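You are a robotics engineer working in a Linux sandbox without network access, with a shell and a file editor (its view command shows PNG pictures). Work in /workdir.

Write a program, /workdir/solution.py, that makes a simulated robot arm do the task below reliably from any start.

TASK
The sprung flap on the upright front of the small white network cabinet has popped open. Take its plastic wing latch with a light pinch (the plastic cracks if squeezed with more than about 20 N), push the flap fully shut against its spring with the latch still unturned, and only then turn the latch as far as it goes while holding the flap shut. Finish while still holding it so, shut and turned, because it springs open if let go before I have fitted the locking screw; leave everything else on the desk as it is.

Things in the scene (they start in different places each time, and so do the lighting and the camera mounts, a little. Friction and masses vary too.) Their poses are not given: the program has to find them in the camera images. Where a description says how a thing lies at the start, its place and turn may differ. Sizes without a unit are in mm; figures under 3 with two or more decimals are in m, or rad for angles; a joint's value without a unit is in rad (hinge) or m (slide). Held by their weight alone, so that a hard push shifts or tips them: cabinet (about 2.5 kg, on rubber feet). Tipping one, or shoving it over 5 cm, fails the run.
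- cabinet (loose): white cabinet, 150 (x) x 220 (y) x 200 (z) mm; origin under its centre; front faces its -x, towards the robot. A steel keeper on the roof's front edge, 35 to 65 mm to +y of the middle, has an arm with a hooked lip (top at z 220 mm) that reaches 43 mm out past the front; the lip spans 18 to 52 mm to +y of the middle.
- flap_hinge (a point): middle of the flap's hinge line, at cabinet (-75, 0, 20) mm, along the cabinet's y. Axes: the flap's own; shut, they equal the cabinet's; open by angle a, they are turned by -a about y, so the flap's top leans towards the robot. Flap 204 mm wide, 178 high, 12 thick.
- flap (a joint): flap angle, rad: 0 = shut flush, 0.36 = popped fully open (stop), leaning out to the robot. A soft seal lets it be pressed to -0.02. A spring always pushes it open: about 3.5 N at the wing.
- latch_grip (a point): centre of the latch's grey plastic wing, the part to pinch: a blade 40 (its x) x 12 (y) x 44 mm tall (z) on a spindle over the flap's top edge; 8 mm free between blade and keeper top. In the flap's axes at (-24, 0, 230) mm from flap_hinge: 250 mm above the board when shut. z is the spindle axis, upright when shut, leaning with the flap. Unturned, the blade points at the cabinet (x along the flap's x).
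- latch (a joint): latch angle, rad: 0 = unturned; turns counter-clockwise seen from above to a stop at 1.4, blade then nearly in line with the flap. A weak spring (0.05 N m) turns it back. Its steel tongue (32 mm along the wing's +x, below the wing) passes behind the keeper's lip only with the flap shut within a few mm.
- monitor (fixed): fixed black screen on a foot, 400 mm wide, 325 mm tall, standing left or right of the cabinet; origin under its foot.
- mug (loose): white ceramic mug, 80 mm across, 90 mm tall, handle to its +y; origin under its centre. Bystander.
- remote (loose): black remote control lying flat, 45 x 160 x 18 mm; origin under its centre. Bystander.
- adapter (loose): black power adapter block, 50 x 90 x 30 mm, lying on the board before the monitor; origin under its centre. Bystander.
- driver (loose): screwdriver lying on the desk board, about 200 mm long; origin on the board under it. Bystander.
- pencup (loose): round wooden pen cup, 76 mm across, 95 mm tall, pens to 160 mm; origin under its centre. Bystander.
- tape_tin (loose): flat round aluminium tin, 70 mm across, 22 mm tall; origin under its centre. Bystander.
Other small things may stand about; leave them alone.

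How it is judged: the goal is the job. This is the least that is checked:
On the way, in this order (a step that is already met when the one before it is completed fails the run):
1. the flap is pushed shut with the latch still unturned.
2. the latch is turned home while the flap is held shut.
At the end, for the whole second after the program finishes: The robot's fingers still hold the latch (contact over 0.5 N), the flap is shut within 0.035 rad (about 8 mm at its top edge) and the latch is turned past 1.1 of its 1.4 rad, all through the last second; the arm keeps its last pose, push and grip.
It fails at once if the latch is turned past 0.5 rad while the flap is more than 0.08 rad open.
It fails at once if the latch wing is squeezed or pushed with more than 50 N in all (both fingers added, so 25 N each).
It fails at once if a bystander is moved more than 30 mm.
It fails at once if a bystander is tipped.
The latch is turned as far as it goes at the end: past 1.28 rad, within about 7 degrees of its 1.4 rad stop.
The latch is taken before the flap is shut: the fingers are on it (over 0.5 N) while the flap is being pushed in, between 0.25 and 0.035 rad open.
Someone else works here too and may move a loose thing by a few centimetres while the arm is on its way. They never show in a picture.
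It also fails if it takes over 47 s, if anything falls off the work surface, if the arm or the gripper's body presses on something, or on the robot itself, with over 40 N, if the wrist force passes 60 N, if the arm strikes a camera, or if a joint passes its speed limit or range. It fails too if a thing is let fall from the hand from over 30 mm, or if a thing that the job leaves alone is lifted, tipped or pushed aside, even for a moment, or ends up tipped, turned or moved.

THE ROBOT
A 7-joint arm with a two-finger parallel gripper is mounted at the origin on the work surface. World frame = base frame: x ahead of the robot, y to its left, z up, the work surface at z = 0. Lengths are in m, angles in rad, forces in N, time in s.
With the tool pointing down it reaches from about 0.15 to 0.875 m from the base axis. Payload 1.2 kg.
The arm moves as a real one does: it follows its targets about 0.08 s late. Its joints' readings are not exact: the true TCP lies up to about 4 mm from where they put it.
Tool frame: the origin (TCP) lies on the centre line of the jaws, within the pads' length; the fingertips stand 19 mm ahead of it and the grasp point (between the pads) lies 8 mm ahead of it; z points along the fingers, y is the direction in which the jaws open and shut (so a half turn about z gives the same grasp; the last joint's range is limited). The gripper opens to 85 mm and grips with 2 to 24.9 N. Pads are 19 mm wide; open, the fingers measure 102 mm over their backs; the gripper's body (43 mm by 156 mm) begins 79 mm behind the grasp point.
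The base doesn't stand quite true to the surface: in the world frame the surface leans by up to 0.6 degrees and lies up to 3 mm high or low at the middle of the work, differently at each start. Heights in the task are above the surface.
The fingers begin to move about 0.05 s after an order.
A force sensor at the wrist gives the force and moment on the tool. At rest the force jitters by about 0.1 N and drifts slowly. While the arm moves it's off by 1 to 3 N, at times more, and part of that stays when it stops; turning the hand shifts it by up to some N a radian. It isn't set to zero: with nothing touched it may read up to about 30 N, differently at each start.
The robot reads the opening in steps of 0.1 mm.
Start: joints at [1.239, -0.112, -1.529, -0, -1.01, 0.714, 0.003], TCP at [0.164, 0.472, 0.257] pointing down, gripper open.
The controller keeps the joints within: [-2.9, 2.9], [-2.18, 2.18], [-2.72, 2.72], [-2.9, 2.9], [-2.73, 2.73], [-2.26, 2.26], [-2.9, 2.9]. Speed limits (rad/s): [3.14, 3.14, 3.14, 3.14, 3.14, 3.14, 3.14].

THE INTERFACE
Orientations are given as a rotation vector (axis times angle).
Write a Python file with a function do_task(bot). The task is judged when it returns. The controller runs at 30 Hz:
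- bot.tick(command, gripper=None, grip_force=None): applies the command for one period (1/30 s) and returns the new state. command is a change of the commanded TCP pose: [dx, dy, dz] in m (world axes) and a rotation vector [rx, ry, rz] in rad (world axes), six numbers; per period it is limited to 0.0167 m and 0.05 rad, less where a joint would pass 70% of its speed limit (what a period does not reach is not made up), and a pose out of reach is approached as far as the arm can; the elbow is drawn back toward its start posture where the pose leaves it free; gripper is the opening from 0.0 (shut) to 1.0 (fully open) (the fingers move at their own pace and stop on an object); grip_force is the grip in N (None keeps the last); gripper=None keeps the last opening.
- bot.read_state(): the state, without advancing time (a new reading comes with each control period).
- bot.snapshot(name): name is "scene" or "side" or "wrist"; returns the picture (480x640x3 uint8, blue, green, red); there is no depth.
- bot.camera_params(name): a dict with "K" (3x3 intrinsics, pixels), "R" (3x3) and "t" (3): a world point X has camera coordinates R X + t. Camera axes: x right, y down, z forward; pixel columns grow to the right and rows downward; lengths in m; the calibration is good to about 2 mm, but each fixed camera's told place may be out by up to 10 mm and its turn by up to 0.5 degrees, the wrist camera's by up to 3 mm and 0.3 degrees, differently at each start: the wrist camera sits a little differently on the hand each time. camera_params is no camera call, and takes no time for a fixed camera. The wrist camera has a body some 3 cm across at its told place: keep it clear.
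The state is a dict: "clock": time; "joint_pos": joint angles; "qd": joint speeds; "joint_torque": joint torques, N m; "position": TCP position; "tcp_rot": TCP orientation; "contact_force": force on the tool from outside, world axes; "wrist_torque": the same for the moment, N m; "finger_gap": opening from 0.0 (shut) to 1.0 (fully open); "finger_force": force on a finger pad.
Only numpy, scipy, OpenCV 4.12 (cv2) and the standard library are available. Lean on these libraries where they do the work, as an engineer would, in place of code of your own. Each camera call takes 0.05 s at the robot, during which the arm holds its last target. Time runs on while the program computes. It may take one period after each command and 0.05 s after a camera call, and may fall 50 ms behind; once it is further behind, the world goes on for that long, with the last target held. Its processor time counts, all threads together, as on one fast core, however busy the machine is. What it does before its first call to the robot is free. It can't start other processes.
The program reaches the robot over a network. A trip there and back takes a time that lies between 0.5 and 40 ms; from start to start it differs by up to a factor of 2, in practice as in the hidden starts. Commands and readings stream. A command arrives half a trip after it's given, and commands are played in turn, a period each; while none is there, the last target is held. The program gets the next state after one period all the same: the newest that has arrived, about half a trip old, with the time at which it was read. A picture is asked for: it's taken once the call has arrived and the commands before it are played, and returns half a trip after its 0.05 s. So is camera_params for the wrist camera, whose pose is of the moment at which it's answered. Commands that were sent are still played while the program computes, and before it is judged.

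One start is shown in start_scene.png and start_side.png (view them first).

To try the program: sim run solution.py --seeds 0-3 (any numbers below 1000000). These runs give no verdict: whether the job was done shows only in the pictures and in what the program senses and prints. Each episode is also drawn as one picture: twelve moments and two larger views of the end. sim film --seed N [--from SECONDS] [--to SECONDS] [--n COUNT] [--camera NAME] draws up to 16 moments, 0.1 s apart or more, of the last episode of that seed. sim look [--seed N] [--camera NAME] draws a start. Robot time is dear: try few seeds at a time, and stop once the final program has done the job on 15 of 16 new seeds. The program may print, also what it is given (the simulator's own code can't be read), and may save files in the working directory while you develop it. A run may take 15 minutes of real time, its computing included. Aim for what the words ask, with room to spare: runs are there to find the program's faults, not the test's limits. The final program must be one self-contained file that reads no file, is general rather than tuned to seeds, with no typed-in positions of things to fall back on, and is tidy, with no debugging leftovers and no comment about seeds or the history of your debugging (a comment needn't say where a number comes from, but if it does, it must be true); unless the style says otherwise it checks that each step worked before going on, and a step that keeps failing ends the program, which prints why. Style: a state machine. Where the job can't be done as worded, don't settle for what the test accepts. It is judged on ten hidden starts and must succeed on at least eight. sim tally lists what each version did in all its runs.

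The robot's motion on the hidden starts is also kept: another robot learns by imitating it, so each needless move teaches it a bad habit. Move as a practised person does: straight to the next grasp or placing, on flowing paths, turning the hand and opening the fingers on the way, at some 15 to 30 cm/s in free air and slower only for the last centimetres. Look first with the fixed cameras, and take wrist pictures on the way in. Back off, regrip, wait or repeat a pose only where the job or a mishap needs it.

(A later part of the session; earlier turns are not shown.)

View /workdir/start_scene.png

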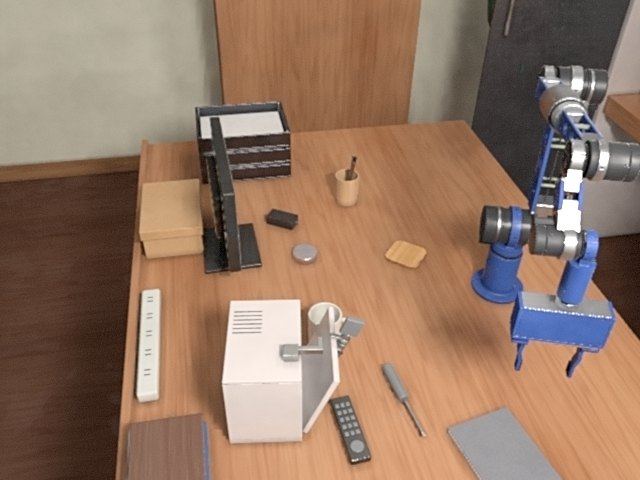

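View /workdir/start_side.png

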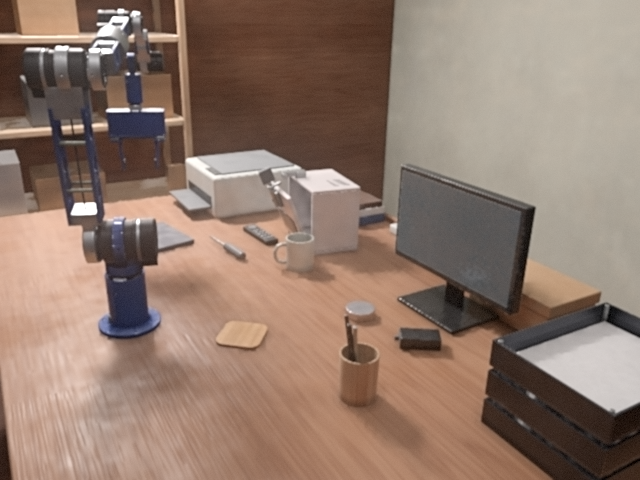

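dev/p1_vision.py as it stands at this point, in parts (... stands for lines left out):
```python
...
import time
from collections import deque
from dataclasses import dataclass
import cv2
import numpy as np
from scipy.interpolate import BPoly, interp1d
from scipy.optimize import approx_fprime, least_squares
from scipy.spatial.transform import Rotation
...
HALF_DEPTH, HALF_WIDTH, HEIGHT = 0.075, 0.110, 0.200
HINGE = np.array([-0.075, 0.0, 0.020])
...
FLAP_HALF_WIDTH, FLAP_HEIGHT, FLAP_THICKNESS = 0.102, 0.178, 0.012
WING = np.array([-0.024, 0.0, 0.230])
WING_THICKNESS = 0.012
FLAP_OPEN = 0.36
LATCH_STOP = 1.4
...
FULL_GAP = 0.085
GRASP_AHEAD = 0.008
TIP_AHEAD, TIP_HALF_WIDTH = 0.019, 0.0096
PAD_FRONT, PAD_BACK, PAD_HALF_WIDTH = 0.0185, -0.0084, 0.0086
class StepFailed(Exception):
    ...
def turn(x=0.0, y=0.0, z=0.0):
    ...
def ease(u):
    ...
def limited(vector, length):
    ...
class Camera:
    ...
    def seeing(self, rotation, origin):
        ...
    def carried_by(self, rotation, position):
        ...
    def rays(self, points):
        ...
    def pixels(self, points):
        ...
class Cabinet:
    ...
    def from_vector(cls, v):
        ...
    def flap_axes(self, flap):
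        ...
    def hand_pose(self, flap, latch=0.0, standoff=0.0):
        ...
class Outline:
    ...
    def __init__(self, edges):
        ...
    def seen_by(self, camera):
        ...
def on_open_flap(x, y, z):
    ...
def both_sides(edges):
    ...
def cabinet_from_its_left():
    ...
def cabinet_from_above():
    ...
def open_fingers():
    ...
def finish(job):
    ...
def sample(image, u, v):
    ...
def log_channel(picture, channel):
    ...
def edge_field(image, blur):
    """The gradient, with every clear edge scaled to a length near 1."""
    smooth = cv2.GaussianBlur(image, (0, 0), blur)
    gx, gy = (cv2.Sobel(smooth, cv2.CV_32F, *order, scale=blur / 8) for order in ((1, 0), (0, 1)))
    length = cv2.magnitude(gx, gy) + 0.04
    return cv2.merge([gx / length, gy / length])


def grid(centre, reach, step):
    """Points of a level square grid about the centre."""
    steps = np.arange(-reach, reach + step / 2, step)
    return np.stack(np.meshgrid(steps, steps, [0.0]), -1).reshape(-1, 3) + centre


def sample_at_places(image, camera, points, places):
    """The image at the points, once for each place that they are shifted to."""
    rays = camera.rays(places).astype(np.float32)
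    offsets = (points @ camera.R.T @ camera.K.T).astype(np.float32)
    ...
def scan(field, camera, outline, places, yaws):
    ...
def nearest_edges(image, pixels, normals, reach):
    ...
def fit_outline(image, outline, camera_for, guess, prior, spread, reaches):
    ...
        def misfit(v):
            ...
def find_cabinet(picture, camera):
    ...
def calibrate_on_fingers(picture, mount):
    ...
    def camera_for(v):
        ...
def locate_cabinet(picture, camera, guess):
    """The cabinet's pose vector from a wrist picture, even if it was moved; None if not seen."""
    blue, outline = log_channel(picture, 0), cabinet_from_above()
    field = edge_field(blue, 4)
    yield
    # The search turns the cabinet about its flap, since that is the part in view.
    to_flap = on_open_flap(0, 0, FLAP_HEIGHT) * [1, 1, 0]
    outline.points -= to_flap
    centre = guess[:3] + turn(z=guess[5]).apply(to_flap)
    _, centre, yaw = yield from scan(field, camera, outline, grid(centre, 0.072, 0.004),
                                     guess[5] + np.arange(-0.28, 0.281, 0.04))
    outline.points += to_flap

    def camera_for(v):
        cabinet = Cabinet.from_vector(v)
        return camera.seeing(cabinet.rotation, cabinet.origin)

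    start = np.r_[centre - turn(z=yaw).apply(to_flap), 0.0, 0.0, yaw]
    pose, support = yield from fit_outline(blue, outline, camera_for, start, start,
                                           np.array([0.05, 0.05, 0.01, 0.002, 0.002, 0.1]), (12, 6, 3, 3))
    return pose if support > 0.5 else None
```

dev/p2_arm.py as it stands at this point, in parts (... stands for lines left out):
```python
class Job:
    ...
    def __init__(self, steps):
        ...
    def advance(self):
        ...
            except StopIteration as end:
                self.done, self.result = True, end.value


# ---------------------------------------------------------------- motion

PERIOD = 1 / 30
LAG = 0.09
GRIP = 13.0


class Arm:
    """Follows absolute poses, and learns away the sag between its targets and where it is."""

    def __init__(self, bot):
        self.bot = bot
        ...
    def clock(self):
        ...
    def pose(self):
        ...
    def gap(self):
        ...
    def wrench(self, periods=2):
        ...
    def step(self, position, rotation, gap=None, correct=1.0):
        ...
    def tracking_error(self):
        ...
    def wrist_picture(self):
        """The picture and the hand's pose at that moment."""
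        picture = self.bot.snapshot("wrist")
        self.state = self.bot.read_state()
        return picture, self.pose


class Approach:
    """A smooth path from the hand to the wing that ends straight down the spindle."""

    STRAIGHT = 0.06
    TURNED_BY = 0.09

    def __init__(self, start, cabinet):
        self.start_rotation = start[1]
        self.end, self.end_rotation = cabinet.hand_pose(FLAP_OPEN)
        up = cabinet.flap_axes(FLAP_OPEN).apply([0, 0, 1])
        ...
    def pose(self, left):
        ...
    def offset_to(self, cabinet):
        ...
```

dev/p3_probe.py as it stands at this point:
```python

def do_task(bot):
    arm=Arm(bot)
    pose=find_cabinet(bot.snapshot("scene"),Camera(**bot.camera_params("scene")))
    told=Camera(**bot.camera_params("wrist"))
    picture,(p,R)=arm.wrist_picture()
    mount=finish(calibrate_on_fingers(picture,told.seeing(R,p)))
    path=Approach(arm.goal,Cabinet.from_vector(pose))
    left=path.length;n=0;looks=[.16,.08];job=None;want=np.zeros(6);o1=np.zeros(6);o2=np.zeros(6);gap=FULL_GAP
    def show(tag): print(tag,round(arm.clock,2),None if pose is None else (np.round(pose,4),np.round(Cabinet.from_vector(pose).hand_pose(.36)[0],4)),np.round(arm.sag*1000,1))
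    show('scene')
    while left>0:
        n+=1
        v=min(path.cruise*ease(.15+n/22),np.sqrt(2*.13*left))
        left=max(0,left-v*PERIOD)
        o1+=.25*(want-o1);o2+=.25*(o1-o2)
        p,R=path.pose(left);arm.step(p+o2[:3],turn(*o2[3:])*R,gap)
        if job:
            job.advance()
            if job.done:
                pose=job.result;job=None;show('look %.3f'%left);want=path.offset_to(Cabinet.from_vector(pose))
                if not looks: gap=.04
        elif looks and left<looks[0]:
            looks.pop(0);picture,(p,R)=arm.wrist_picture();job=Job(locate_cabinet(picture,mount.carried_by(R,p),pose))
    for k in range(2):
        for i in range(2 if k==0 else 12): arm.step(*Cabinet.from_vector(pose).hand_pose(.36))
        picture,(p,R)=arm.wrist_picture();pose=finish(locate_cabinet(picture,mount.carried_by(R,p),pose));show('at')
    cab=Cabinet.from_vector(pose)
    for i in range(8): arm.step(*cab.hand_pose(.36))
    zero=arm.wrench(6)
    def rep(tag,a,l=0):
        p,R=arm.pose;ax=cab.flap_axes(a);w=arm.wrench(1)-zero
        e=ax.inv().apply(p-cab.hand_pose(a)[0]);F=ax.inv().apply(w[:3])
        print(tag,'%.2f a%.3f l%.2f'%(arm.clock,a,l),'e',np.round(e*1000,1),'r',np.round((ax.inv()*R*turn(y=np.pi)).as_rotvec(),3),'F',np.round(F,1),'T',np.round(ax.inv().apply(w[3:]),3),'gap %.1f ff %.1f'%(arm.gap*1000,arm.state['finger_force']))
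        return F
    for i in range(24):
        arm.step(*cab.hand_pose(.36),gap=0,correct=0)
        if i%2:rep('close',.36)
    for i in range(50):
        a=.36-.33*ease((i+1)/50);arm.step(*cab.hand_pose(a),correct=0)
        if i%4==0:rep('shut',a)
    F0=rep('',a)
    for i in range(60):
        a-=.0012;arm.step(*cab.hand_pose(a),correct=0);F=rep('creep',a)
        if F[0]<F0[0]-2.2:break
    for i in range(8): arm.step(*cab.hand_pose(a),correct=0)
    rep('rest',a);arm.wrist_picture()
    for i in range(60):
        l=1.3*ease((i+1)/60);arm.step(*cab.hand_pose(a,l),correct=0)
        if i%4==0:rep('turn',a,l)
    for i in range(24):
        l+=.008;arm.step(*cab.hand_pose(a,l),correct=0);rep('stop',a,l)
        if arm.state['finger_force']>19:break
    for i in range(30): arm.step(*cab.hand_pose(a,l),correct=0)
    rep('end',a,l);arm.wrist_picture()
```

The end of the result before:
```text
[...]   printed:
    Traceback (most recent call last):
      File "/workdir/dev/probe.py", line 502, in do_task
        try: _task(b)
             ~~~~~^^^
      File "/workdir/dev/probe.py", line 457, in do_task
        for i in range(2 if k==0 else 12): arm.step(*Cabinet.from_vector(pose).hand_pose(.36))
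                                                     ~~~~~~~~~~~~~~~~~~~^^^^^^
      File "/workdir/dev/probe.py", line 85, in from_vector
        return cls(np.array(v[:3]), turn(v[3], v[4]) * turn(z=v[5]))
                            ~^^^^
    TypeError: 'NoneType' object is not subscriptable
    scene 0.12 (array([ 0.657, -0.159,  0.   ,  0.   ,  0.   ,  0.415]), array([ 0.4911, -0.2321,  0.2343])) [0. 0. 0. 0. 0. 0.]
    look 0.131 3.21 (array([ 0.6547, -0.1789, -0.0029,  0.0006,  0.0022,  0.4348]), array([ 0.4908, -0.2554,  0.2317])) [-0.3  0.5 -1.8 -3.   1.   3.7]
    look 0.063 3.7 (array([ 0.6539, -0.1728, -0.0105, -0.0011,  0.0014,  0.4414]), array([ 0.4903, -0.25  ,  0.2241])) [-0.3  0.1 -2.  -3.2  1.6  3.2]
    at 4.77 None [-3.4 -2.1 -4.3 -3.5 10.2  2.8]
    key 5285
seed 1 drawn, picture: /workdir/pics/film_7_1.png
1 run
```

```bash
cd /workdir; cat > dev/view.py <<'E'
import sys;sys.path.insert(0,'dev')
from p1_vision import *
import pickle
np.set_printoptions(suppress=True,linewidth=170,precision=4)
d=pickle.load(open('data/run_%s.pkl'%sys.argv[1],'rb'))
W=[s for s in d['shots'] if s[0]=='wrist'];P=lambda s:(Rotation.from_rotvec(s['tcp_rot']),s['position'])
m=finish(calibrate_on_fingers(W[0][1],Camera(**d['params']['wrist']).seeing(*P(W[0][3]))))
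g=find_cabinet(d['shots'][0][1],Camera(**d['params']['scene']));o=[]
for _,im,a,b in W[1:]:
    cam=m.carried_by(*P(b));v=finish(locate_cabinet(im,cam,g));print(a['clock'],b['clock'],a['position'],b['position'],v)
    if v is not None:g=v
    c=Cabinet.from_vector(g);im=im.copy()
    for u in cam.seeing(c.rotation,c.origin).pixels(cabinet_from_above().points): cv2.circle(im,tuple(np.round(u).astype(int)),1,(0,0,255) if v is not None else (255,0,0),-1)
    o.append(im)
while len(o)%3:o.append(o[0]*0)
cv2.imwrite('dev/o.png',np.vstack([np.hstack(o[i:i+3]) for i in range(0,len(o),3)]))
if len(sys.argv)>2:
  p=d['log'][0][0]['position']
  for s,c,_ in d['log'][85:]: print(round(s['clock'],3),s['position'],c[:3]*1000,s['contact_force'].round(1),round(s['finger_gap']*85,1))
E
python3 dev/view.py 5285 1
```

View /workdir/dev/o.png

```text
3.0167 3.075 [ 0.4159 -0.168   0.3495] [ 0.4213 -0.1786  0.3466] [ 0.6547 -0.1789 -0.0029  0.0006  0.0022  0.4348]
3.5417 3.6 [ 0.4581 -0.2491  0.3144] [ 0.4626 -0.2547  0.3077] [ 0.6539 -0.1728 -0.0105 -0.0011  0.0014  0.4414]
4.7 4.7667 [ 0.4907 -0.2498  0.2248] [ 0.4905 -0.2502  0.2247] None
4.7667 4.7667 [ 0.4905 -0.2502  0.2247] [ 0.4905 -0.2502  0.2247] None
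2.983 [ 0.4128 -0.1617  0.351 ] [ 3.1379 -6.0797 -1.6618] [ -4.2 -12.1  -6.3] 85.0
3.017 [ 0.4159 -0.168   0.3495] [ 3.103  -5.8987 -1.768 ] [ -3.7 -12.2  -6.4] 85.0
3.108 [ 0.424  -0.1829  0.3453] [ 3.0696 -5.71   -1.8836] [ -3.  -14.4  -7.2] 85.0
3.142 [ 0.4249 -0.1835  0.345 ] [ 3.0396 -5.5322 -2.0087] [ -3.2 -11.7  -6.1] 85.0
3.175 [ 0.4264 -0.1847  0.3445] [ 3.007  -5.3485 -2.1358] [ -5.4 -11.   -6.6] 85.0
3.208 [ 0.4315 -0.1881  0.3439] [ 2.9678 -5.1423 -2.2798] [ -2.6 -12.2  -7.8] 85.0
3.242 [ 0.436  -0.1924  0.3429] [ 2.8642 -6.3695 -2.5833] [ -2.5 -10.3  -6. ] 85.0
3.275 [ 0.4379 -0.1985  0.3404] [ 2.803  -6.8515 -2.8323] [ -3.6 -11.6  -6.5] 85.0
3.308 [ 0.4404 -0.2046  0.3378] [ 2.7676 -6.8529 -3.0158] [ -4.5 -11.2  -6.4] 85.0
3.342 [ 0.4436 -0.2111  0.3351] [ 2.7262 -6.5559 -3.1928] [ -4.4 -12.1  -6.6] 85.0
3.375 [ 0.4467 -0.2176  0.3323] [ 2.672  -6.086  -3.3623] [ -3.8 -12.3  -6.4] 85.0
3.408 [ 0.4495 -0.224   0.3291] [ 2.6091 -5.5105 -3.531 ] [ -3.1 -12.2  -5.8] 85.0
3.442 [ 0.4521 -0.2304  0.3257] [ 2.5351 -4.8647 -3.702 ] [ -3.2 -12.3  -5. ] 85.0
3.475 [ 0.4545 -0.2367  0.3221] [ 2.444  -4.1679 -3.8699] [ -3.3 -12.   -6.1] 85.0
3.508 [ 0.4565 -0.243   0.3184] [ 2.33  -3.429 -4.026] [ -4.4 -12.1  -5.8] 85.0
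3.542 [ 0.4581 -0.2491  0.3144] [ 2.1934 -2.6673 -4.1476] [ -5.9 -13.6  -6.8] 85.0
3.633 [ 0.4634 -0.2561  0.305 ] [ 2.0337 -1.8955 -4.2178] [ -3.4 -12.7  -7.9] 85.0
3.667 [ 0.4642 -0.2567  0.3039] [ 1.8558 -1.2151 -4.2549] [ -5.2 -11.5  -6.2] 85.0
3.7 [ 0.4668 -0.258   0.3026] [ 1.6424 -0.5675 -4.2074] [ -4.1 -11.9  -6.3] 85.0
3.733 [ 0.4697 -0.2599  0.3006] [ 1.367   0.321  -4.5732] [ -3.3 -11.8  -6.1] 85.0
3.767 [ 0.4721 -0.2616  0.298 ] [ 1.2289  0.6904 -4.668 ] [ -3.1 -11.9  -5.7] 84.9
3.8 [ 0.4738 -0.2622  0.2942] [ 1.1652  0.8261 -4.6423] [ -3.3 -13.1  -5.6] 82.9
3.833 [ 0.4753 -0.2612  0.2897] [ 1.1142  0.876  -4.5091] [ -3.6 -12.1  -6.2] 79.7
3.867 [ 0.4764 -0.2599  0.2847] [ 1.0637  0.8601 -4.3202] [ -4.2 -12.   -6.8] 75.9
3.9 [ 0.4776 -0.2588  0.2797] [ 1.0211  0.8123 -4.0998] [ -4.4 -11.9  -6.6] 71.9
3.933 [ 0.4788 -0.2577  0.2749] [ 0.9745  0.7546 -3.8684] [ -4.5 -12.   -7.5] 67.7
3.967 [ 0.48   -0.2567  0.2703] [ 0.9243  0.6919 -3.6383] [ -4.  -11.8  -7.5] 63.3
4.0 [ 0.481  -0.2557  0.266 ] [ 0.8745  0.6277 -3.4136] [ -4.  -11.8  -6.7] 59.1
4.033 [ 0.482  -0.2547  0.2619] [ 0.8269  0.5616 -3.1956] [ -3.8 -11.4  -6.7] 54.8
4.067 [ 0.4829 -0.2539  0.2581] [ 0.776   0.4996 -2.9865] [ -3.5 -11.5  -6.2] 50.4
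4.1 [ 0.4839 -0.2532  0.2546] [ 0.7248  0.4403 -2.7885] [ -3.9 -11.9  -6.4] 46.1
4.133 [ 0.4848 -0.2525  0.2514] [ 0.6724  0.3856 -2.5992] [ -3.5 -11.8  -6.2] 43.0
4.167 [ 0.4856 -0.2519  0.2484] [ 0.6184  0.3339 -2.4205] [ -3.8 -11.9  -6.3] 41.5
4.2 [ 0.4863 -0.2513  0.2457] [ 0.5663  0.2868 -2.2464] [ -3.7 -12.2  -6.2] 40.8
4.233 [ 0.4871 -0.2508  0.2431] [ 0.5135  0.242  -2.0795] [ -3.4 -12.3  -6.5] 40.3
4.267 [ 0.4877 -0.2504  0.2407] [ 0.4604  0.198  -1.9164] [ -3.2 -12.2  -6.1] 40.2
4.3 [ 0.4883 -0.25    0.2385] [ 0.409   0.1617 -1.7601] [ -3.3 -11.9  -6.3] 40.1
4.333 [ 0.4888 -0.2497  0.2365] [ 0.3564  0.1228 -1.6045] [ -3.8 -12.1  -5.9] 40.1
4.367 [ 0.4893 -0.2495  0.2347] [ 0.3074  0.0904 -1.4516] [ -3.3 -12.1  -5.6] 40.1
4.4 [ 0.4898 -0.2493  0.233 ] [ 0.2587  0.0614 -1.3017] [ -3.8 -11.8  -5.8] 40.0
4.433 [ 0.4901 -0.2492  0.2315] [ 0.2087  0.0311 -1.1522] [ -3.6 -12.2  -6. ] 40.0
4.467 [ 0.4904 -0.2491  0.2301] [ 0.1635  0.0101 -1.0017] [ -3.6 -11.9  -6.3] 40.0
4.5 [ 0.4906 -0.2491  0.2288] [ 0.1193 -0.0098 -0.8502] [ -3.6 -11.8  -5.9] 40.0
4.533 [ 0.4907 -0.2491  0.2278] [ 0.079  -0.0257 -0.6938] [ -3.4 -12.   -6.2] 40.0
4.567 [ 0.4908 -0.2492  0.2268] [ 0.0374 -0.0364 -0.5392] [ -3.4 -12.   -6.2] 40.0
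4.6 [ 0.4909 -0.2493  0.2261] [-0.0053 -0.0472 -0.3694] [ -3.4 -12.1  -6.1] 40.0
4.633 [ 0.4908 -0.2495  0.2254] [-0.0802 -0.0677 -0.0999] [ -3.3 -12.   -6.2] 40.0
4.667 [ 0.4908 -0.2496  0.225 ] [-0.0727 -0.0426 -0.0814] [ -3.6 -12.2  -6.3] 40.0
4.7 [ 0.4907 -0.2498  0.2248] [-0.0534 -0.0321 -0.0626] [ -3.6 -12.2  -6.3] 40.0
```

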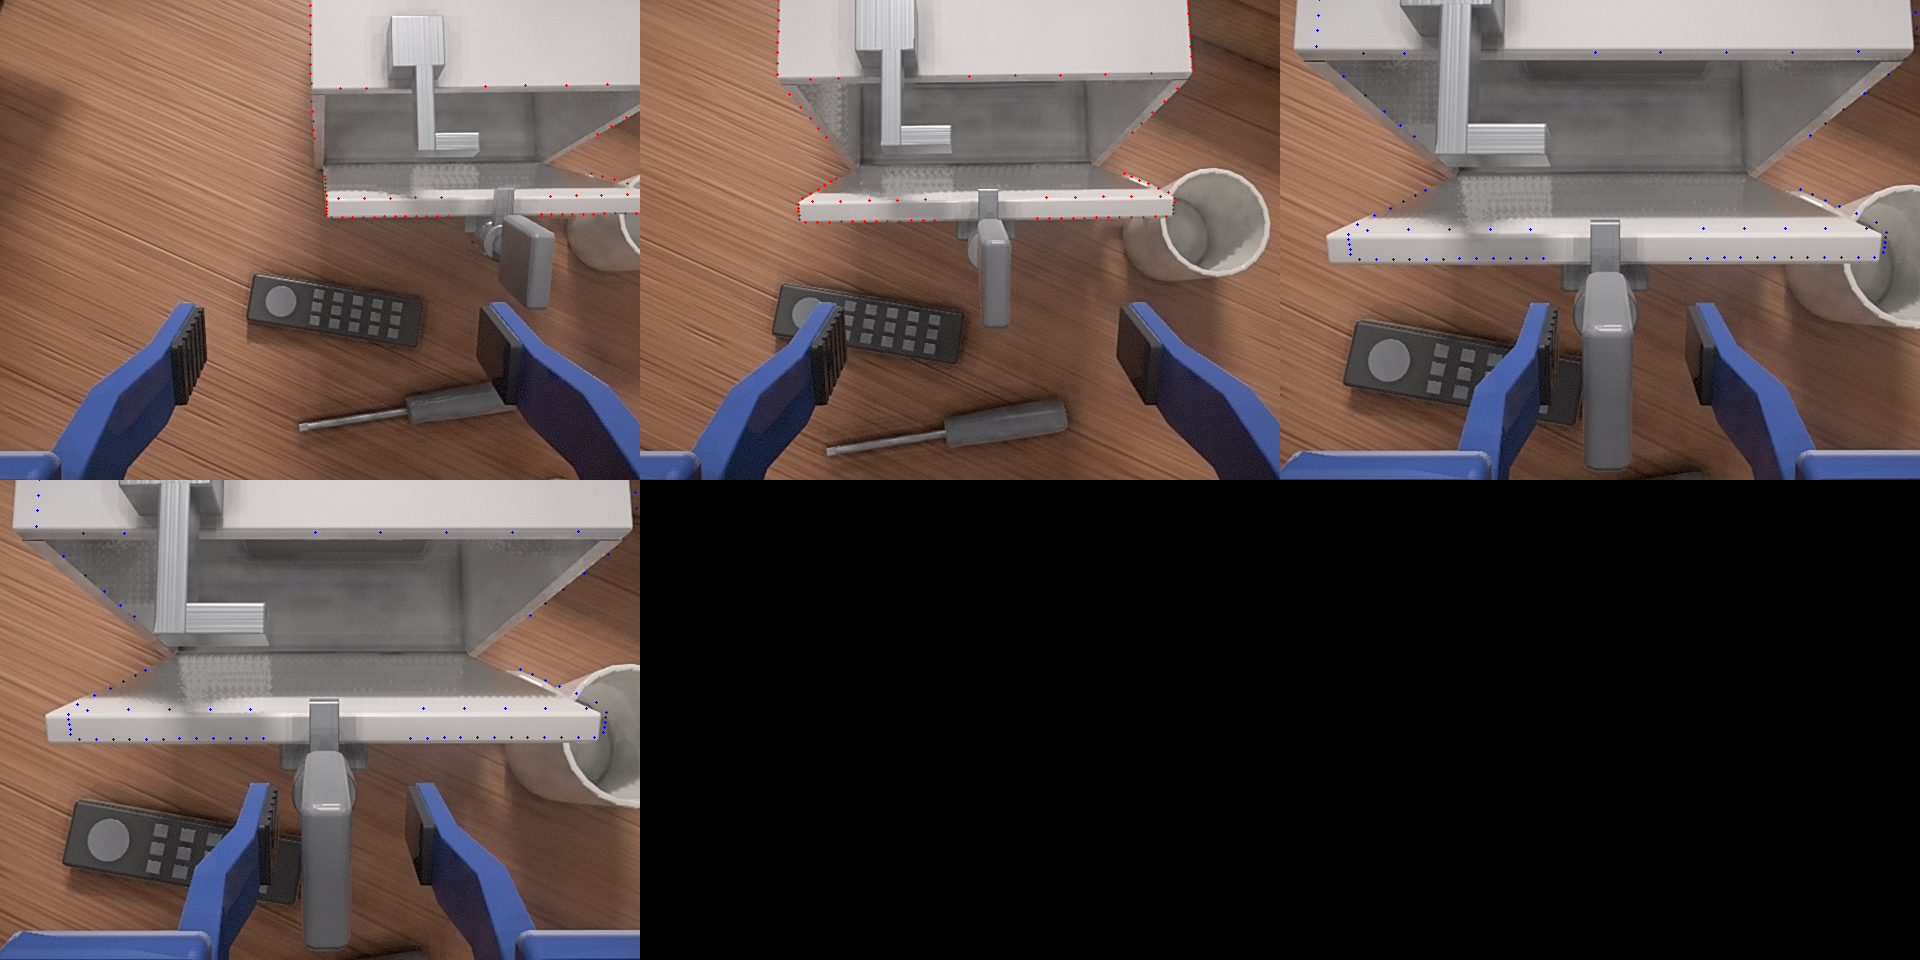

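```bash
cd /workdir; python3 - <<'E'
s=open('dev/p1_vision.py').read()
s=s.replace('''def grid(centre, reach, step):
    """Points of a level square grid about the centre."""
    steps = np.arange(-reach, reach + step / 2, step)
    return np.stack(np.meshgrid(steps, steps, [0.0]), -1).reshape(-1, 3) + centre
''','''def grid(centre, reach, step, heights=(0.0,)):
    """Points of a square grid about the centre, at each of the heights above it."""
    steps = np.arange(-reach, reach + step / 2, step)
    return np.stack(np.meshgrid(steps, steps, heights), -1).reshape(-1, 3) + centre
''')
s=s.replace('''    outline.points += to_flap
''','''    _, centre, yaw = yield from scan(field, camera, outline,
                                     grid(centre, 0.014, 0.002, np.arange(-0.016, 0.017, 0.004)),
                                     yaw + np.arange(-0.04, 0.041, 0.02))
    outline.points += to_flap
''').replace("(12, 6, 3, 3)","(8, 4, 3)")
open('dev/p1_vision.py','w').write(s)
s=open('dev/p2_arm.py').read()
s=s.replace('''        picture = self.bot.snapshot("wrist")
        self.state = self.bot.read_state()
        return picture, self.pose
''','''        before, (position, rotation) = self.clock, self.pose
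        picture = self.bot.snapshot("wrist")
        self.state = self.bot.read_state()
        share = np.clip(1 - PICTURE_AGE / max(self.clock - before, 1e-3), 0.0, 1.0)
        spin = (self.pose[1] * rotation.inv()).as_rotvec()
        return picture, (position + share * (self.pose[0] - position), turn(*(share * spin)) * rotation)
''').replace("LAG = 0.09\n","LAG = 0.09\nPICTURE_AGE = 0.05\n").replace("STRAIGHT = 0.06","STRAIGHT = 0.07")
open('dev/p2_arm.py','w').write(s)
s=open('dev/p3_probe.py').read()
s=s.replace("looks=[.16,.08]","looks=[.125,.06];t=arm.clock")
s=s.replace("        left=max(0,left-v*PERIOD)\n","        due=not job and bool(looks) and left<looks[0]\n        dt=max(arm.clock+PERIOD+(.035 if due else 0)-t,PERIOD*.5);t+=dt\n        left=max(0,left-v*dt)\n").replace("elif looks and left<looks[0]:","elif due:")
open('dev/p3_probe.py','w').write(s)
E
python3 dev/view.py 5285; cat dev/p1_vision.py dev/p2_arm.py dev/p3_probe.py dev/wrap.py > dev/probe.py; sim run dev/probe.py --seeds 1
```

```text
3.0167 3.075 [ 0.4159 -0.168   0.3495] [ 0.4213 -0.1786  0.3466] [ 0.6547 -0.1789 -0.003   0.0005  0.0022  0.435 ]
3.5417 3.6 [ 0.4581 -0.2491  0.3144] [ 0.4626 -0.2547  0.3077] [ 0.6538 -0.1728 -0.0106 -0.0012  0.0016  0.4414]
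4.7 4.7667 [ 0.4907 -0.2498  0.2248] [ 0.4905 -0.2502  0.2247] [ 0.6499 -0.1701 -0.0046 -0.0046  0.0008  0.4386]
4.7667 4.7667 [ 0.4905 -0.2502  0.2247] [ 0.4905 -0.2502  0.2247] [ 0.6498 -0.17   -0.0048 -0.0086  0.001   0.4398]
seed 1: ran (15.51 s, 0.11 s of it while the program computed)
  peaks (forces smoothed over 0.04 s; joint_speed as a share of its limit): {'wrist_N': 8.15, 'joint_speed': 0.39}
  printed:
    scene 0.12 (array([ 0.657, -0.159,  0.   ,  0.   ,  0.   ,  0.415]), array([ 0.4911, -0.2321,  0.2343])) [0. 0. 0. 0. 0. 0.]
    look 0.084 3.48 (array([ 0.6486, -0.1688, -0.0058, -0.0009,  0.0106,  0.4433]), array([ 0.4873, -0.2463,  0.2303])) [ 0.1  0.5 -1.8 -3.3  0.7  4.7]
    look 0.032 3.9 (array([ 0.6492, -0.1698, -0.0057, -0.0069,  0.0044,  0.4421]), array([ 0.4864, -0.2457,  0.2298])) [-0.5  0.3 -2.6 -3.2  2.9  5.1]
    at 4.67 (array([ 0.6501, -0.1693, -0.0042, -0.0017,  0.0002,  0.44  ]), array([ 0.4862, -0.2461,  0.2302])) [-3.1 -1.6 -4.2 -3.6 10.   4.1]
    at 5.18 (array([ 0.6499, -0.1693, -0.0046, -0.0035,  0.0007,  0.4398]), array([ 0.486 , -0.2456,  0.2301])) [-3.8 -2.1 -4.6 -2.5 10.9  2.9]
    close 5.57 a0.360 l0.00 e [-0.8 -0.1 -0.6] r [ 0.001  0.    -0.002] F [0.4 0.1 0.1] T [ 0.006 -0.     0.004] gap 39.8 ff 0.0
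    close 5.63 a0.360 l0.00 e [-0.6  0.  -0.7] r [ 0.001  0.001 -0.001] F [0.2 0.1 0. ] T [ 0.003 -0.007 -0.006] gap 34.7 ff 0.0
    close 5.70 a0.360 l0.00 e [-0.5  0.1 -0.7] r [ 0.001  0.001 -0.001] F [-0.1  0.  -0. ] T [ 0.    -0.007 -0.004] gap 26.9 ff 0.0
    close 5.77 a0.360 l0.00 e [-0.4  0.2 -0.6] r [ 0.001  0.001 -0.001] F [-0.   0.1  0. ] T [-0.001 -0.001 -0.002] gap 18.5 ff 0.0
    close 5.83 a0.360 l0.00 e [-0.2 -0.5 -0.5] r [-0.001 -0.    -0.002] F [ 0.4 -1.1 -0.7] T [-0.097 -0.02   0.002] gap 12.0 ff 13.0
    close 5.90 a0.360 l0.00 e [-0.2 -0.5 -0.5] r [-0.002  0.    -0.002] F [-0.1 -1.2 -1.4] T [-0.093  0.012 -0.004] gap 12.0 ff 13.0
    close 5.97 a0.360 l0.00 e [-0.2 -0.5 -0.5] r [-0.002  0.    -0.002] F [-0.4 -1.2 -1.5] T [-0.12   0.032 -0.001] gap 12.0 ff 13.0
    close 6.03 a0.360 l0.00 e [-0.2 -0.5 -0.5] r [-0.002  0.    -0.002] F [-0.4 -1.5 -1.8] T [-0.121  0.048 -0.007] gap 12.0 ff 13.0
    close 6.10 a0.360 l0.00 e [-0.2 -0.5 -0.4] r [-0.002  0.    -0.002] F [-0.4 -1.4 -2. ] T [-0.132  0.073 -0.002] gap 12.0 ff 13.0
    close 6.17 a0.360 l0.00 e [-0.2 -0.5 -0.4] r [-0.002 -0.    -0.001] F [-0.5 -1.6 -2.3] T [-0.14   0.091 -0.005] gap 12.0 ff 13.0
    close 6.23 a0.360 l0.00 e [-0.2 -0.5 -0.4] r [-0.003 -0.    -0.001] F [-0.5 -1.5 -2.6] T [-0.143  0.097 -0.008] gap 12.0 ff 13.0
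    close 6.30 a0.360 l0.00 e [-0.2 -0.5 -0.4] r [-0.003 -0.    -0.001] F [-0.5 -1.8 -2.9] T [-0.187  0.093 -0.011] gap 12.0 ff 13.0
    shut 6.33 a0.360 l0.00 e [-0.2 -0.5 -0.4] r [-0.002 -0.    -0.001] F [-0.5 -1.7 -3. ] T [-0.209  0.085 -0.018] gap 12.0 ff 13.0
    shut 6.47 a0.357 l0.00 e [-0.8 -0.4 -0.5] r [-0.002 -0.002 -0.   ] F [-0.8 -2.5 -2.7] T [-0.338  0.148 -0.02 ] gap 12.0 ff 13.0
    shut 6.60 a0.346 l0.00 e [-3.2 -0.  -0.8] r [-0.003 -0.007 -0.001] F [-1.6 -3.7 -4.4] T [-0.534  0.17  -0.034] gap 12.0 ff 13.0
    shut 6.73 a0.322 l0.00 e [-6.   1.3 -1. ] r [ 0.001 -0.012 -0.002] F [-3.  -3.3 -3.9] T [-0.482  0.354 -0.034] gap 12.0 ff 13.0
    shut 6.87 a0.287 l0.00 e [-7.3  1.2 -1.3] r [ 0.002 -0.019 -0.001] F [-2.4 -3.1 -5.4] T [-0.564  0.446 -0.039] gap 12.0 ff 13.0
    shut 7.00 a0.244 l0.00 e [-8.5  1.1 -1.5] r [ 0.002 -0.024 -0.001] F [-3.  -3.5 -5.1] T [-0.59   0.452 -0.034] gap 12.0 ff 13.0
    shut 7.13 a0.195 l0.00 e [-9.2  1.4 -1.7] r [ 0.003 -0.026 -0.   ] F [-2.4 -2.4 -4.5] T [-0.558  0.407 -0.028] gap 12.0 ff 13.0
    shut 7.27 a0.146 l0.00 e [-9.1  1.3 -1.8] r [ 0.003 -0.025 -0.   ] F [-2.5 -4.1 -5.1] T [-0.581  0.382 -0.031] gap 12.0 ff 13.0
    shut 7.40 a0.103 l0.00 e [-8.4  1.1 -1.7] r [ 0.002 -0.022 -0.   ] F [-2.3 -4.1 -4.7] T [-0.597  0.345 -0.032] gap 12.0 ff 13.0
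    shut 7.53 a0.068 l0.00 e [-7.1  1.  -1.7] r [ 0.002 -0.016 -0.   ] F [-2.1 -4.1 -4.8] T [-0.605  0.325 -0.019] gap 12.0 ff 13.0
    shut 7.67 a0.044 l0.00 e [-5.   1.5 -1.5] r [ 0.003 -0.009  0.   ] F [-2.3 -4.  -5.1] T [-0.49   0.375 -0.015] gap 12.0 ff 13.0
    shut 7.80 a0.033 l0.00 e [-3.   1.4 -1.2] r [ 0.003 -0.002  0.   ] F [-2.2 -3.5 -5. ] T [-0.496  0.415 -0.008] gap 12.0 ff 13.0
    shut 7.93 a0.030 l0.00 e [-1.7  1.4 -0.5] r [0.003 0.003 0.001] F [-2.  -3.7 -5.2] T [-0.504  0.415 -0.005] gap 12.0 ff 13.0
     7.97 a0.030 l0.00 e [-1.5  1.4 -0.3] r [0.003 0.004 0.001] F [-1.9 -3.4 -5.2] T [-0.465  0.44  -0.006] gap 12.0 ff 13.0
    creep 8.00 a0.029 l0.00 e [-1.7  1.4 -0.2] r [0.002 0.003 0.001] F [-2.1 -3.2 -5.1] T [-0.435  0.452 -0.003] gap 12.0 ff 13.0
    creep 8.03 a0.028 l0.00 e [-1.9  1.4 -0.1] r [0.002 0.002 0.   ] F [-2.3 -3.1 -5.3] T [-0.408  0.464 -0.009] gap 12.0 ff 13.0
    creep 8.07 a0.026 l0.00 e [-2.   1.3 -0.1] r [0.002 0.001 0.   ] F [-2.3 -2.7 -5.3] T [-0.368  0.47  -0.007] gap 12.0 ff 13.0
    creep 8.10 a0.025 l0.00 e [-1.9  1.3  0. ] r [0.002 0.001 0.   ] F [-2.4 -2.8 -5. ] T [-0.349  0.502 -0.004] gap 12.0 ff 13.0
    creep 8.13 a0.024 l0.00 e [-1.9  1.3  0. ] r [0.002 0.    0.001] F [-2.2 -2.8 -5.2] T [-0.327  0.532 -0.011] gap 12.0 ff 13.0
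    creep 8.17 a0.023 l0.00 e [-1.8  1.3  0. ] r [0.002 0.    0.001] F [-2.3 -2.8 -5.2] T [-0.307  0.542 -0.005] gap 12.0 ff 13.0
    creep 8.20 a0.022 l0.00 e [-1.8  1.3 -0. ] r [0.002 0.    0.001] F [-2.2 -2.5 -5.3] T [-0.29   0.562 -0.01 ] gap 12.0 ff 13.0
    creep 8.23 a0.020 l0.00 e [-1.7  1.3 -0. ] r [0.001 0.    0.001] F [-2.4 -2.4 -5.4] T [-0.277  0.58  -0.006] gap 12.0 ff 13.0
    creep 8.27 a0.019 l0.00 e [-1.7  1.3 -0.1] r [ 0.001 -0.     0.001] F [-2.6 -2.5 -5.3] T [-0.257  0.601 -0.007] gap 12.0 ff 13.0
    creep 8.30 a0.018 l0.00 e [-1.6  1.3 -0.1] r [ 0.001 -0.     0.001] F [-2.6 -2.2 -5. ] T [-0.234  0.607 -0.016] gap 12.0 ff 13.0
    creep 8.33 a0.017 l0.00 e [-1.6  1.3 -0.1] r [ 0.001 -0.     0.001] F [-2.7 -2.4 -5.1] T [-0.225  0.626 -0.006] gap 12.0 ff 13.0
    creep 8.37 a0.016 l0.00 e [-1.5  1.3 -0.1] r [ 0.001 -0.     0.001] F [-2.7 -2.3 -5. ] T [-0.209  0.64  -0.008] gap 12.0 ff 13.0
    creep 8.40 a0.014 l0.00 e [-1.4  1.3 -0.1] r [ 0.001 -0.001  0.001] F [-2.4 -2.3 -5. ] T [-0.195  0.621 -0.005] gap 12.0 ff 13.0
    creep 8.43 a0.013 l0.00 e [-1.3  1.2 -0.1] r [ 0.001 -0.001  0.001] F [-2.5 -2.1 -5.1] T [-0.186  0.626 -0.001] gap 12.0 ff 13.0
    creep 8.47 a0.012 l0.00 e [-1.2  1.2 -0.1] r [ 0.001 -0.001  0.001] F [-2.5 -2.1 -5.3] T [-0.151  0.627 -0.001] gap 12.0 ff 13.0
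    creep 8.50 a0.011 l0.00 e [-1.1  1.2 -0. ] r [ 0.001 -0.001  0.001] F [-2.5 -2.  -5.2] T [-0.141  0.644 -0.007] gap 12.0 ff 13.0
    creep 8.53 a0.010 l0.00 e [-1.1  1.2  0. ] r [ 0.001 -0.001  0.001] F [-2.7 -1.8 -5.2] T [-0.13   0.627 -0.007] gap 12.0 ff 13.0
    creep 8.57 a0.008 l0.00 e [-1.   1.2  0. ] r [ 0.    -0.001  0.001] F [-2.6 -1.8 -5.2] T [-0.115  0.633 -0.014] gap 12.0 ff 13.0
    creep 8.60 a0.007 l0.00 e [-1.   1.2  0. ] r [ 0.    -0.001  0.001] F [-2.6 -1.5 -5.2] T [-0.102  0.646 -0.005] gap 12.0 ff 13.0
    creep 8.63 a0.006 l0.00 e [-1.   1.2  0. ] r [ 0.    -0.001  0.001] F [-2.6 -1.5 -5. ] T [-0.074  0.644 -0.005] gap 12.0 ff 13.0
    creep 8.67 a0.005 l0.00 e [-0.8  1.1  0.1] r [ 0.    -0.002  0.001] F [-2.7 -1.4 -5.2] T [-0.065  0.615 -0.005] gap 12.0 ff 13.0
    creep 8.70 a0.004 l0.00 e [-0.8  1.1  0.1] r [ 0.    -0.002  0.001] F [-2.6 -1.5 -5.2] T [-0.061  0.636 -0.002] gap 12.0 ff 13.0
    creep 8.73 a0.002 l0.00 e [-0.8  1.1  0.1] r [ 0.    -0.002  0.002] F [-2.5 -1.6 -5.2] T [-0.042  0.627 -0.004] gap 12.0 ff 13.0
    creep 8.77 a0.001 l0.00 e [-0.8  1.1  0.1] r [ 0.    -0.002  0.002] F [-2.5 -1.5 -5.1] T [-0.021  0.624 -0.007] gap 12.0 ff 13.0
    creep 8.80 a-0.000 l0.00 e [-0.8  1.1  0.1] r [ 0.    -0.002  0.001] F [-2.6 -1.4 -5.2] T [-0.013  0.635 -0.004] gap 12.0 ff 13.0
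    creep 8.83 a-0.001 l0.00 e [-0.7  1.1  0.1] r [-0.    -0.002  0.001] F [-2.6 -1.4 -5. ] T [ 0.005  0.633 -0.009] gap 12.0 ff 13.0
    creep 8.87 a-0.002 l0.00 e [-0.7  1.1  0.1] r [-0.    -0.002  0.001] F [-2.7 -1.3 -5. ] T [ 0.022  0.624 -0.001] gap 12.0 ff 13.0
    creep 8.90 a-0.004 l0.00 e [-0.7  1.1  0.1] r [-0.    -0.002  0.001] F [-2.7 -1.2 -5.1] T [ 0.034  0.638 -0.001] gap 12.0 ff 13.0
    creep 8.93 a-0.005 l0.00 e [-0.7  1.1  0.1] r [-0.    -0.002  0.002] F [-2.7 -1.  -5.2] T [ 0.043  0.636 -0.002] gap 12.0 ff 13.0
    creep 8.97 a-0.006 l0.00 e [-0.7  1.   0.1] r [-0.    -0.002  0.001] F [-2.7 -1.1 -5.1] T [ 0.06   0.632 -0.011] gap 12.0 ff 13.0
    creep 9.00 a-0.007 l0.00 e [-0.6  1.   0.1] r [-0.    -0.002  0.002] F [-2.5 -1.  -5.2] T [ 0.078  0.601 -0.006] gap 12.0 ff 13.0
    creep 9.03 a-0.008 l0.00 e [-0.6  1.   0.1] r [-0.    -0.002  0.002] F [-2.5 -1.1 -5.2] T [ 0.083  0.61  -0.012] gap 12.0 ff 13.0
    creep 9.07 a-0.010 l0.00 e [-0.6  1.   0.1] r [-0.    -0.002  0.002] F [-2.5 -0.8 -5.1] T [ 0.097  0.611 -0.   ] gap 12.0 ff 13.0
    creep 9.10 a-0.011 l0.00 e [-0.6  1.   0.2] r [-0.    -0.002  0.002] F [-2.6 -0.8 -5.1] T [ 0.106  0.611 -0.001] gap 12.0 ff 13.0
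    creep 9.13 a-0.012 l0.00 e [-0.6  1.   0.2] r [-0.    -0.002  0.002] F [-2.6 -0.7 -5. ] T [ 0.127  0.608 -0.005] gap 12.0 ff 13.0
    creep 9.17 a-0.013 l0.00 e [-0.6  1.   0.2] r [-0.001 -0.002  0.002] F [-2.6 -0.7 -5. ] T [ 0.138  0.603 -0.009] gap 12.0 ff 13.0
    creep 9.20 a-0.014 l0.00 e [-0.6  1.   0.1] r [-0.    -0.002  0.001] F [-2.3 -0.6 -4.9] T [ 0.141  0.607 -0.003] gap 12.0 ff 13.0
    creep 9.23 a-0.016 l0.00 e [-0.6  1.   0.2] r [-0.001 -0.002  0.002] F [-2.3 -0.6 -4.8] T [0.151 0.602 0.001] gap 12.0 ff 13.0
    creep 9.27 a-0.017 l0.00 e [-0.6  0.9  0.2] r [-0.001 -0.002  0.002] F [-2.3 -0.4 -5. ] T [ 0.169  0.603 -0.003] gap 12.0 ff 13.0
    creep 9.30 a-0.018 l0.00 e [-0.6  0.9  0.2] r [-0.001 -0.002  0.002] F [-2.3 -0.3 -4.9] T [ 0.177  0.599 -0.008] gap 12.0 ff 13.0
    creep 9.33 a-0.019 l0.00 e [-0.6  0.9  0.2] r [-0.001 -0.002  0.001] F [-2.4 -0.3 -4.9] T [ 0.189  0.596 -0.003] gap 12.0 ff 13.0
    creep 9.37 a-0.020 l0.00 e [-0.6  0.9  0.2] r [-0.001 -0.002  0.001] F [-2.5 -0.4 -4.9] T [ 0.204  0.6   -0.007] gap 12.0 ff 13.0
    creep 9.40 a-0.022 l0.00 e [-0.6  0.9  0.2] r [-0.001 -0.002  0.001] F [-2.4 -0.1 -5.1] T [ 0.21   0.598 -0.006] gap 12.0 ff 13.0
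    creep 9.43 a-0.023 l0.00 e [-0.6  0.9  0.2] r [-0.001 -0.002  0.001] F [-2.4 -0.1 -4.9] T [ 0.226  0.596 -0.006] gap 12.0 ff 13.0
    creep 9.47 a-0.024 l0.00 e [-0.6  0.9  0.2] r [-0.001 -0.002  0.001] F [-2.4 -0.  -5. ] T [ 0.236  0.603 -0.008] gap 12.0 ff 13.0
    creep 9.50 a-0.025 l0.00 e [-0.6  0.9  0.2] r [-0.001 -0.002  0.001] F [-2.4 -0.1 -5.1] T [ 0.245  0.593 -0.005] gap 12.0 ff 13.0
    creep 9.53 a-0.026 l0.00 e [-0.6  0.9  0.2] r [-0.001 -0.002  0.001] F [-2.5  0.  -5. ] T [ 0.263  0.592 -0.006] gap 12.0 ff 13.0
    creep 9.57 a-0.028 l0.00 e [-0.6  0.9  0.2] r [-0.001 -0.002  0.001] F [-2.3  0.  -4.8] T [ 0.265  0.592 -0.005] gap 12.0 ff 13.0
    creep 9.60 a-0.029 l0.00 e [-0.6  0.9  0.2] r [-0.001 -0.002  0.001] F [-2.3  0.2 -4.8] T [ 0.279  0.59  -0.005] gap 12.0 ff 13.0
    creep 9.63 a-0.030 l0.00 e [-0.6  0.8  0.2] r [-0.001 -0.003  0.001] F [-2.4  0.1 -4.9] T [ 0.285  0.586 -0.005] gap 12.0 ff 13.0
    creep 9.67 a-0.031 l0.00 e [-0.6  0.8  0.2] r [-0.001 -0.003  0.001] F [-2.2  0.1 -4.9] T [ 0.296  0.584 -0.012] gap 12.0 ff 13.0
    creep 9.70 a-0.032 l0.00 e [-0.6  0.8  0.2] r [-0.001 -0.003  0.001] F [-2.2  0.1 -4.7] T [ 0.313  0.588 -0.006] gap 12.0 ff 13.0
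    creep 9.73 a-0.034 l0.00 e [-0.7  0.8  0.2] r [-0.001 -0.002  0.001] F [-2.5  0.2 -4.5] T [ 0.306  0.621 -0.002] gap 12.0 ff 13.0
    creep 9.77 a-0.035 l0.00 e [-0.8  0.8  0.3] r [-0.001 -0.002  0.001] F [-2.7  0.4 -4.1] T [ 0.337  0.633 -0.001] gap 12.0 ff 13.0
    creep 9.80 a-0.036 l0.00 e [-0.8  0.8  0.4] r [-0.001 -0.002  0.001] F [-3.   0.4 -3.7] T [ 0.355  0.639 -0.002] gap 12.0 ff 13.0
    creep 9.83 a-0.037 l0.00 e [-0.9  0.8  0.5] r [-0.001 -0.002  0.001] F [-2.9  0.5 -3.7] T [0.374 0.661 0.002] gap 12.0 ff 13.0
    creep 9.87 a-0.038 l0.00 e [-0.9  0.8  0.7] r [-0.001 -0.002  0.001] F [-3.   0.6 -3.5] T [ 0.392  0.68  -0.001] gap 12.0 ff 13.0
    creep 9.90 a-0.040 l0.00 e [-1.   0.7  0.8] r [-0.001 -0.002  0.001] F [-3.3  0.7 -3.4] T [ 0.407  0.692 -0.002] gap 12.0 ff 13.0
    creep 9.93 a-0.041 l0.00 e [-1.   0.7  0.9] r [-0.001 -0.002  0.001] F [-3.2  0.9 -3.2] T [0.433 0.717 0.003] gap 12.0 ff 13.0
    creep 9.97 a-0.042 l0.00 e [-1.1  0.7  1. ] r [-0.001 -0.002  0.001] F [-3.7  1.  -3. ] T [ 0.449  0.747 -0.003] gap 12.0 ff 13.0
    rest 10.23 a-0.042 l0.00 e [-0.5  0.7  1.3] r [-0.001  0.001  0.001] F [-3.7  1.  -2.4] T [ 0.481  0.763 -0.002] gap 12.0 ff 13.0
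    turn 10.32 a-0.042 l0.00 e [-0.5  0.7  1.4] r [-0.001  0.001  0.001] F [-3.7  1.  -2.4] T [ 0.484  0.764 -0.006] gap 12.0 ff 13.0
    turn 10.46 a-0.042 l0.01 e [-0.5  0.7  1.3] r [-0.001  0.001  0.002] F [-3.6  1.1 -2.5] T [ 0.48   0.758 -0.001] gap 12.0 ff 13.0
    turn 10.59 a-0.042 l0.03 e [-0.4  0.7  1.4] r [-0.001  0.001  0.016] F [-3.4  1.  -2.6] T [ 0.487  0.764 -0.002] gap 12.0 ff 13.0
    turn 10.72 a-0.042 l0.09 e [-0.5  0.7  1.3] r [-0.001  0.001  0.055] F [-3.5  0.9 -2.8] T [ 0.474  0.757 -0.011] gap 12.0 ff 13.0
    turn 10.86 a-0.042 l0.18 e [-0.4  0.7  1.4] r [-0.001  0.001  0.127] F [-3.1  1.1 -2.2] T [ 0.477  0.74  -0.017] gap 12.0 ff 13.0
    turn 10.99 a-0.042 l0.31 e [-0.3  0.7  1.5] r [-0.     0.001  0.23 ] F [-2.7 -0.2 -2.1] T [ 0.441  0.788 -0.022] gap 12.0 ff 13.0
    turn 11.12 a-0.042 l0.45 e [-0.1  0.7  1.6] r [0.001 0.001 0.361] F [-2.  -0.1 -2.4] T [ 0.396  0.826 -0.035] gap 12.0 ff 13.0
    turn 11.26 a-0.042 l0.61 e [0.  0.7 1.7] r [0.002 0.001 0.512] F [-0.9 -0.4 -2. ] T [ 0.38   0.833 -0.047] gap 12.0 ff 13.0
    turn 11.39 a-0.042 l0.77 e [0.1 0.6 1.7] r [0.004 0.001 0.673] F [-0.2 -0.8 -2.8] T [ 0.371  0.839 -0.06 ] gap 12.0 ff 13.0
    turn 11.53 a-0.042 l0.92 e [0.1 0.6 1.7] r [0.006 0.001 0.832] F [ 0.4 -0.8 -2.6] T [ 0.372  0.837 -0.078] gap 12.0 ff 13.0
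    turn 11.66 a-0.042 l1.06 e [0.2 0.6 1.7] r [0.008 0.    0.978] F [ 0.8 -0.3 -2.3] T [ 0.373  0.827 -0.09 ] gap 12.0 ff 13.0
    turn 11.79 a-0.042 l1.17 e [0.2 0.6 1.8] r [0.009 0.    1.102] F [ 2.4  0.5 -2.2] T [ 0.377  0.83  -0.103] gap 12.0 ff 13.0
    turn 11.93 a-0.042 l1.24 e [0.3 0.6 1.8] r [0.011 0.    1.197] F [ 2.6  0.6 -1.9] T [ 0.379  0.812 -0.111] gap 12.0 ff 13.0
    turn 12.06 a-0.042 l1.28 e [0.3 0.5 1.8] r [ 0.011 -0.     1.259] F [ 2.9  0.9 -2.2] T [ 0.387  0.823 -0.114] gap 12.0 ff 13.0
    turn 12.19 a-0.042 l1.30 e [0.3 0.5 1.8] r [ 0.012 -0.     1.29 ] F [ 2.9  1.3 -2.1] T [ 0.387  0.813 -0.116] gap 12.0 ff 13.0
    stop 12.32 a-0.042 l1.31 e [0.3 0.5 1.9] r [ 0.012 -0.     1.3  ] F [ 3.1  1.1 -2.2] T [ 0.388  0.808 -0.122] gap 12.0 ff 13.0
    stop 12.36 a-0.042 l1.32 e [0.3 0.5 1.8] r [ 0.012 -0.     1.303] F [ 3.1  1.1 -2.3] T [ 0.386  0.809 -0.119] gap 12.0 ff 13.0
    stop 12.39 a-0.042 l1.32 e [0.3 0.5 1.8] r [ 0.012 -0.     1.308] F [ 3.1  0.9 -2.2] T [ 0.38   0.81  -0.128] gap 12.0 ff 13.0
    stop 12.43 a-0.042 l1.33 e [0.3 0.5 1.8] r [ 0.012 -0.001  1.314] F [ 2.9  1.1 -2. ] T [ 0.381  0.806 -0.124] gap 12.0 ff 13.0
    stop 12.46 a-0.042 l1.34 e [0.3 0.5 1.9] r [ 0.012 -0.001  1.322] F [ 3.   1.3 -2. ] T [ 0.382  0.812 -0.124] gap 12.0 ff 13.0
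    stop 12.49 a-0.042 l1.35 e [0.3 0.5 1.8] r [ 0.012 -0.001  1.329] F [ 2.9  1.4 -1.9] T [ 0.385  0.806 -0.128] gap 12.0 ff 13.0
    stop 12.53 a-0.042 l1.36 e [0.3 0.5 1.8] r [ 0.012 -0.001  1.337] F [ 3.   1.4 -1.9] T [ 0.378  0.805 -0.128] gap 12.0 ff 13.0
    stop 12.56 a-0.042 l1.36 e [0.4 0.5 1.9] r [ 0.012 -0.001  1.345] F [ 3.3  1.3 -2. ] T [ 0.386  0.807 -0.13 ] gap 12.0 ff 13.0
    stop 12.59 a-0.042 l1.37 e [0.3 0.5 1.8] r [ 0.013 -0.001  1.353] F [ 3.5  1.6 -2.1] T [ 0.385  0.806 -0.13 ] gap 12.0 ff 13.0
    stop 12.62 a-0.042 l1.38 e [0.3 0.5 1.8] r [ 0.013 -0.001  1.361] F [ 3.3  1.4 -2.1] T [ 0.386  0.801 -0.128] gap 12.0 ff 13.0
    stop 12.66 a-0.042 l1.39 e [0.3 0.5 1.8] r [ 0.013 -0.001  1.369] F [ 3.2  1.4 -1.9] T [ 0.386  0.803 -0.137] gap 12.0 ff 13.0
    stop 12.69 a-0.042 l1.40 e [0.4 0.5 1.9] r [ 0.013 -0.001  1.377] F [ 3.2  1.6 -1.8] T [ 0.384  0.802 -0.128] gap 12.0 ff 13.0
    stop 12.72 a-0.042 l1.40 e [0.4 0.5 1.8] r [ 0.013 -0.001  1.385] F [ 3.1  1.4 -2. ] T [ 0.391  0.802 -0.127] gap 12.0 ff 13.0
    stop 12.76 a-0.042 l1.41 e [0.4 0.5 1.9] r [ 0.013 -0.001  1.393] F [ 3.1  1.6 -1.8] T [ 0.391  0.801 -0.136] gap 12.0 ff 13.0
    stop 12.79 a-0.042 l1.42 e [0.4 0.5 1.8] r [ 0.013 -0.001  1.399] F [ 3.3  1.6 -2.1] T [ 0.408  0.785 -0.231] gap 12.0 ff 13.0
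    stop 12.82 a-0.042 l1.43 e [0.4 0.5 1.8] r [ 0.013 -0.001  1.405] F [ 3.5  1.8 -2.1] T [ 0.418  0.759 -0.303] gap 12.0 ff 13.1
    stop 12.86 a-0.042 l1.44 e [0.4 0.5 1.9] r [ 0.013 -0.001  1.412] F [ 3.6  1.8 -2.3] T [ 0.417  0.73  -0.338] gap 12.1 ff 13.1
    stop 12.89 a-0.042 l1.44 e [0.5 0.5 1.9] r [ 0.013 -0.001  1.419] F [ 3.9  1.8 -2.2] T [ 0.43   0.718 -0.38 ] gap 12.1 ff 13.2
    stop 12.93 a-0.042 l1.45 e [0.5 0.5 1.9] r [ 0.013 -0.001  1.427] F [ 4.1  1.9 -1.9] T [ 0.461  0.685 -0.401] gap 12.2 ff 13.3
    stop 12.96 a-0.042 l1.46 e [0.5 0.5 1.9] r [ 0.013 -0.001  1.435] F [ 4.1  2.3 -1.9] T [ 0.463  0.672 -0.407] gap 12.3 ff 13.3
    stop 12.99 a-0.042 l1.47 e [0.5 0.5 1.9] r [ 0.013 -0.002  1.443] F [ 4.1  2.  -2. ] T [ 0.479  0.669 -0.4  ] gap 12.3 ff 13.3
    stop 13.03 a-0.042 l1.48 e [0.5 0.6 1.9] r [ 0.013 -0.002  1.45 ] F [ 3.8  2.6 -2. ] T [ 0.494  0.66  -0.408] gap 12.5 ff 13.4
    stop 13.06 a-0.042 l1.48 e [0.5 0.6 1.9] r [ 0.014 -0.002  1.458] F [ 3.9  2.6 -2.1] T [ 0.514  0.646 -0.429] gap 12.6 ff 13.5
    stop 13.09 a-0.042 l1.49 e [0.5 0.6 1.9] r [ 0.014 -0.002  1.466] F [ 4.3  2.9 -2.3] T [ 0.517  0.638 -0.449] gap 12.7 ff 13.8
    end 14.09 a-0.042 l1.49 e [0.5 0.7 1.9] r [ 0.014 -0.002  1.485] F [ 4.1  2.8 -2.1] T [ 0.531  0.624 -0.468] gap 12.9 ff 14.0
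    key 5285
seed 1 drawn, picture: /workdir/pics/film_8_1.png
1 run
```

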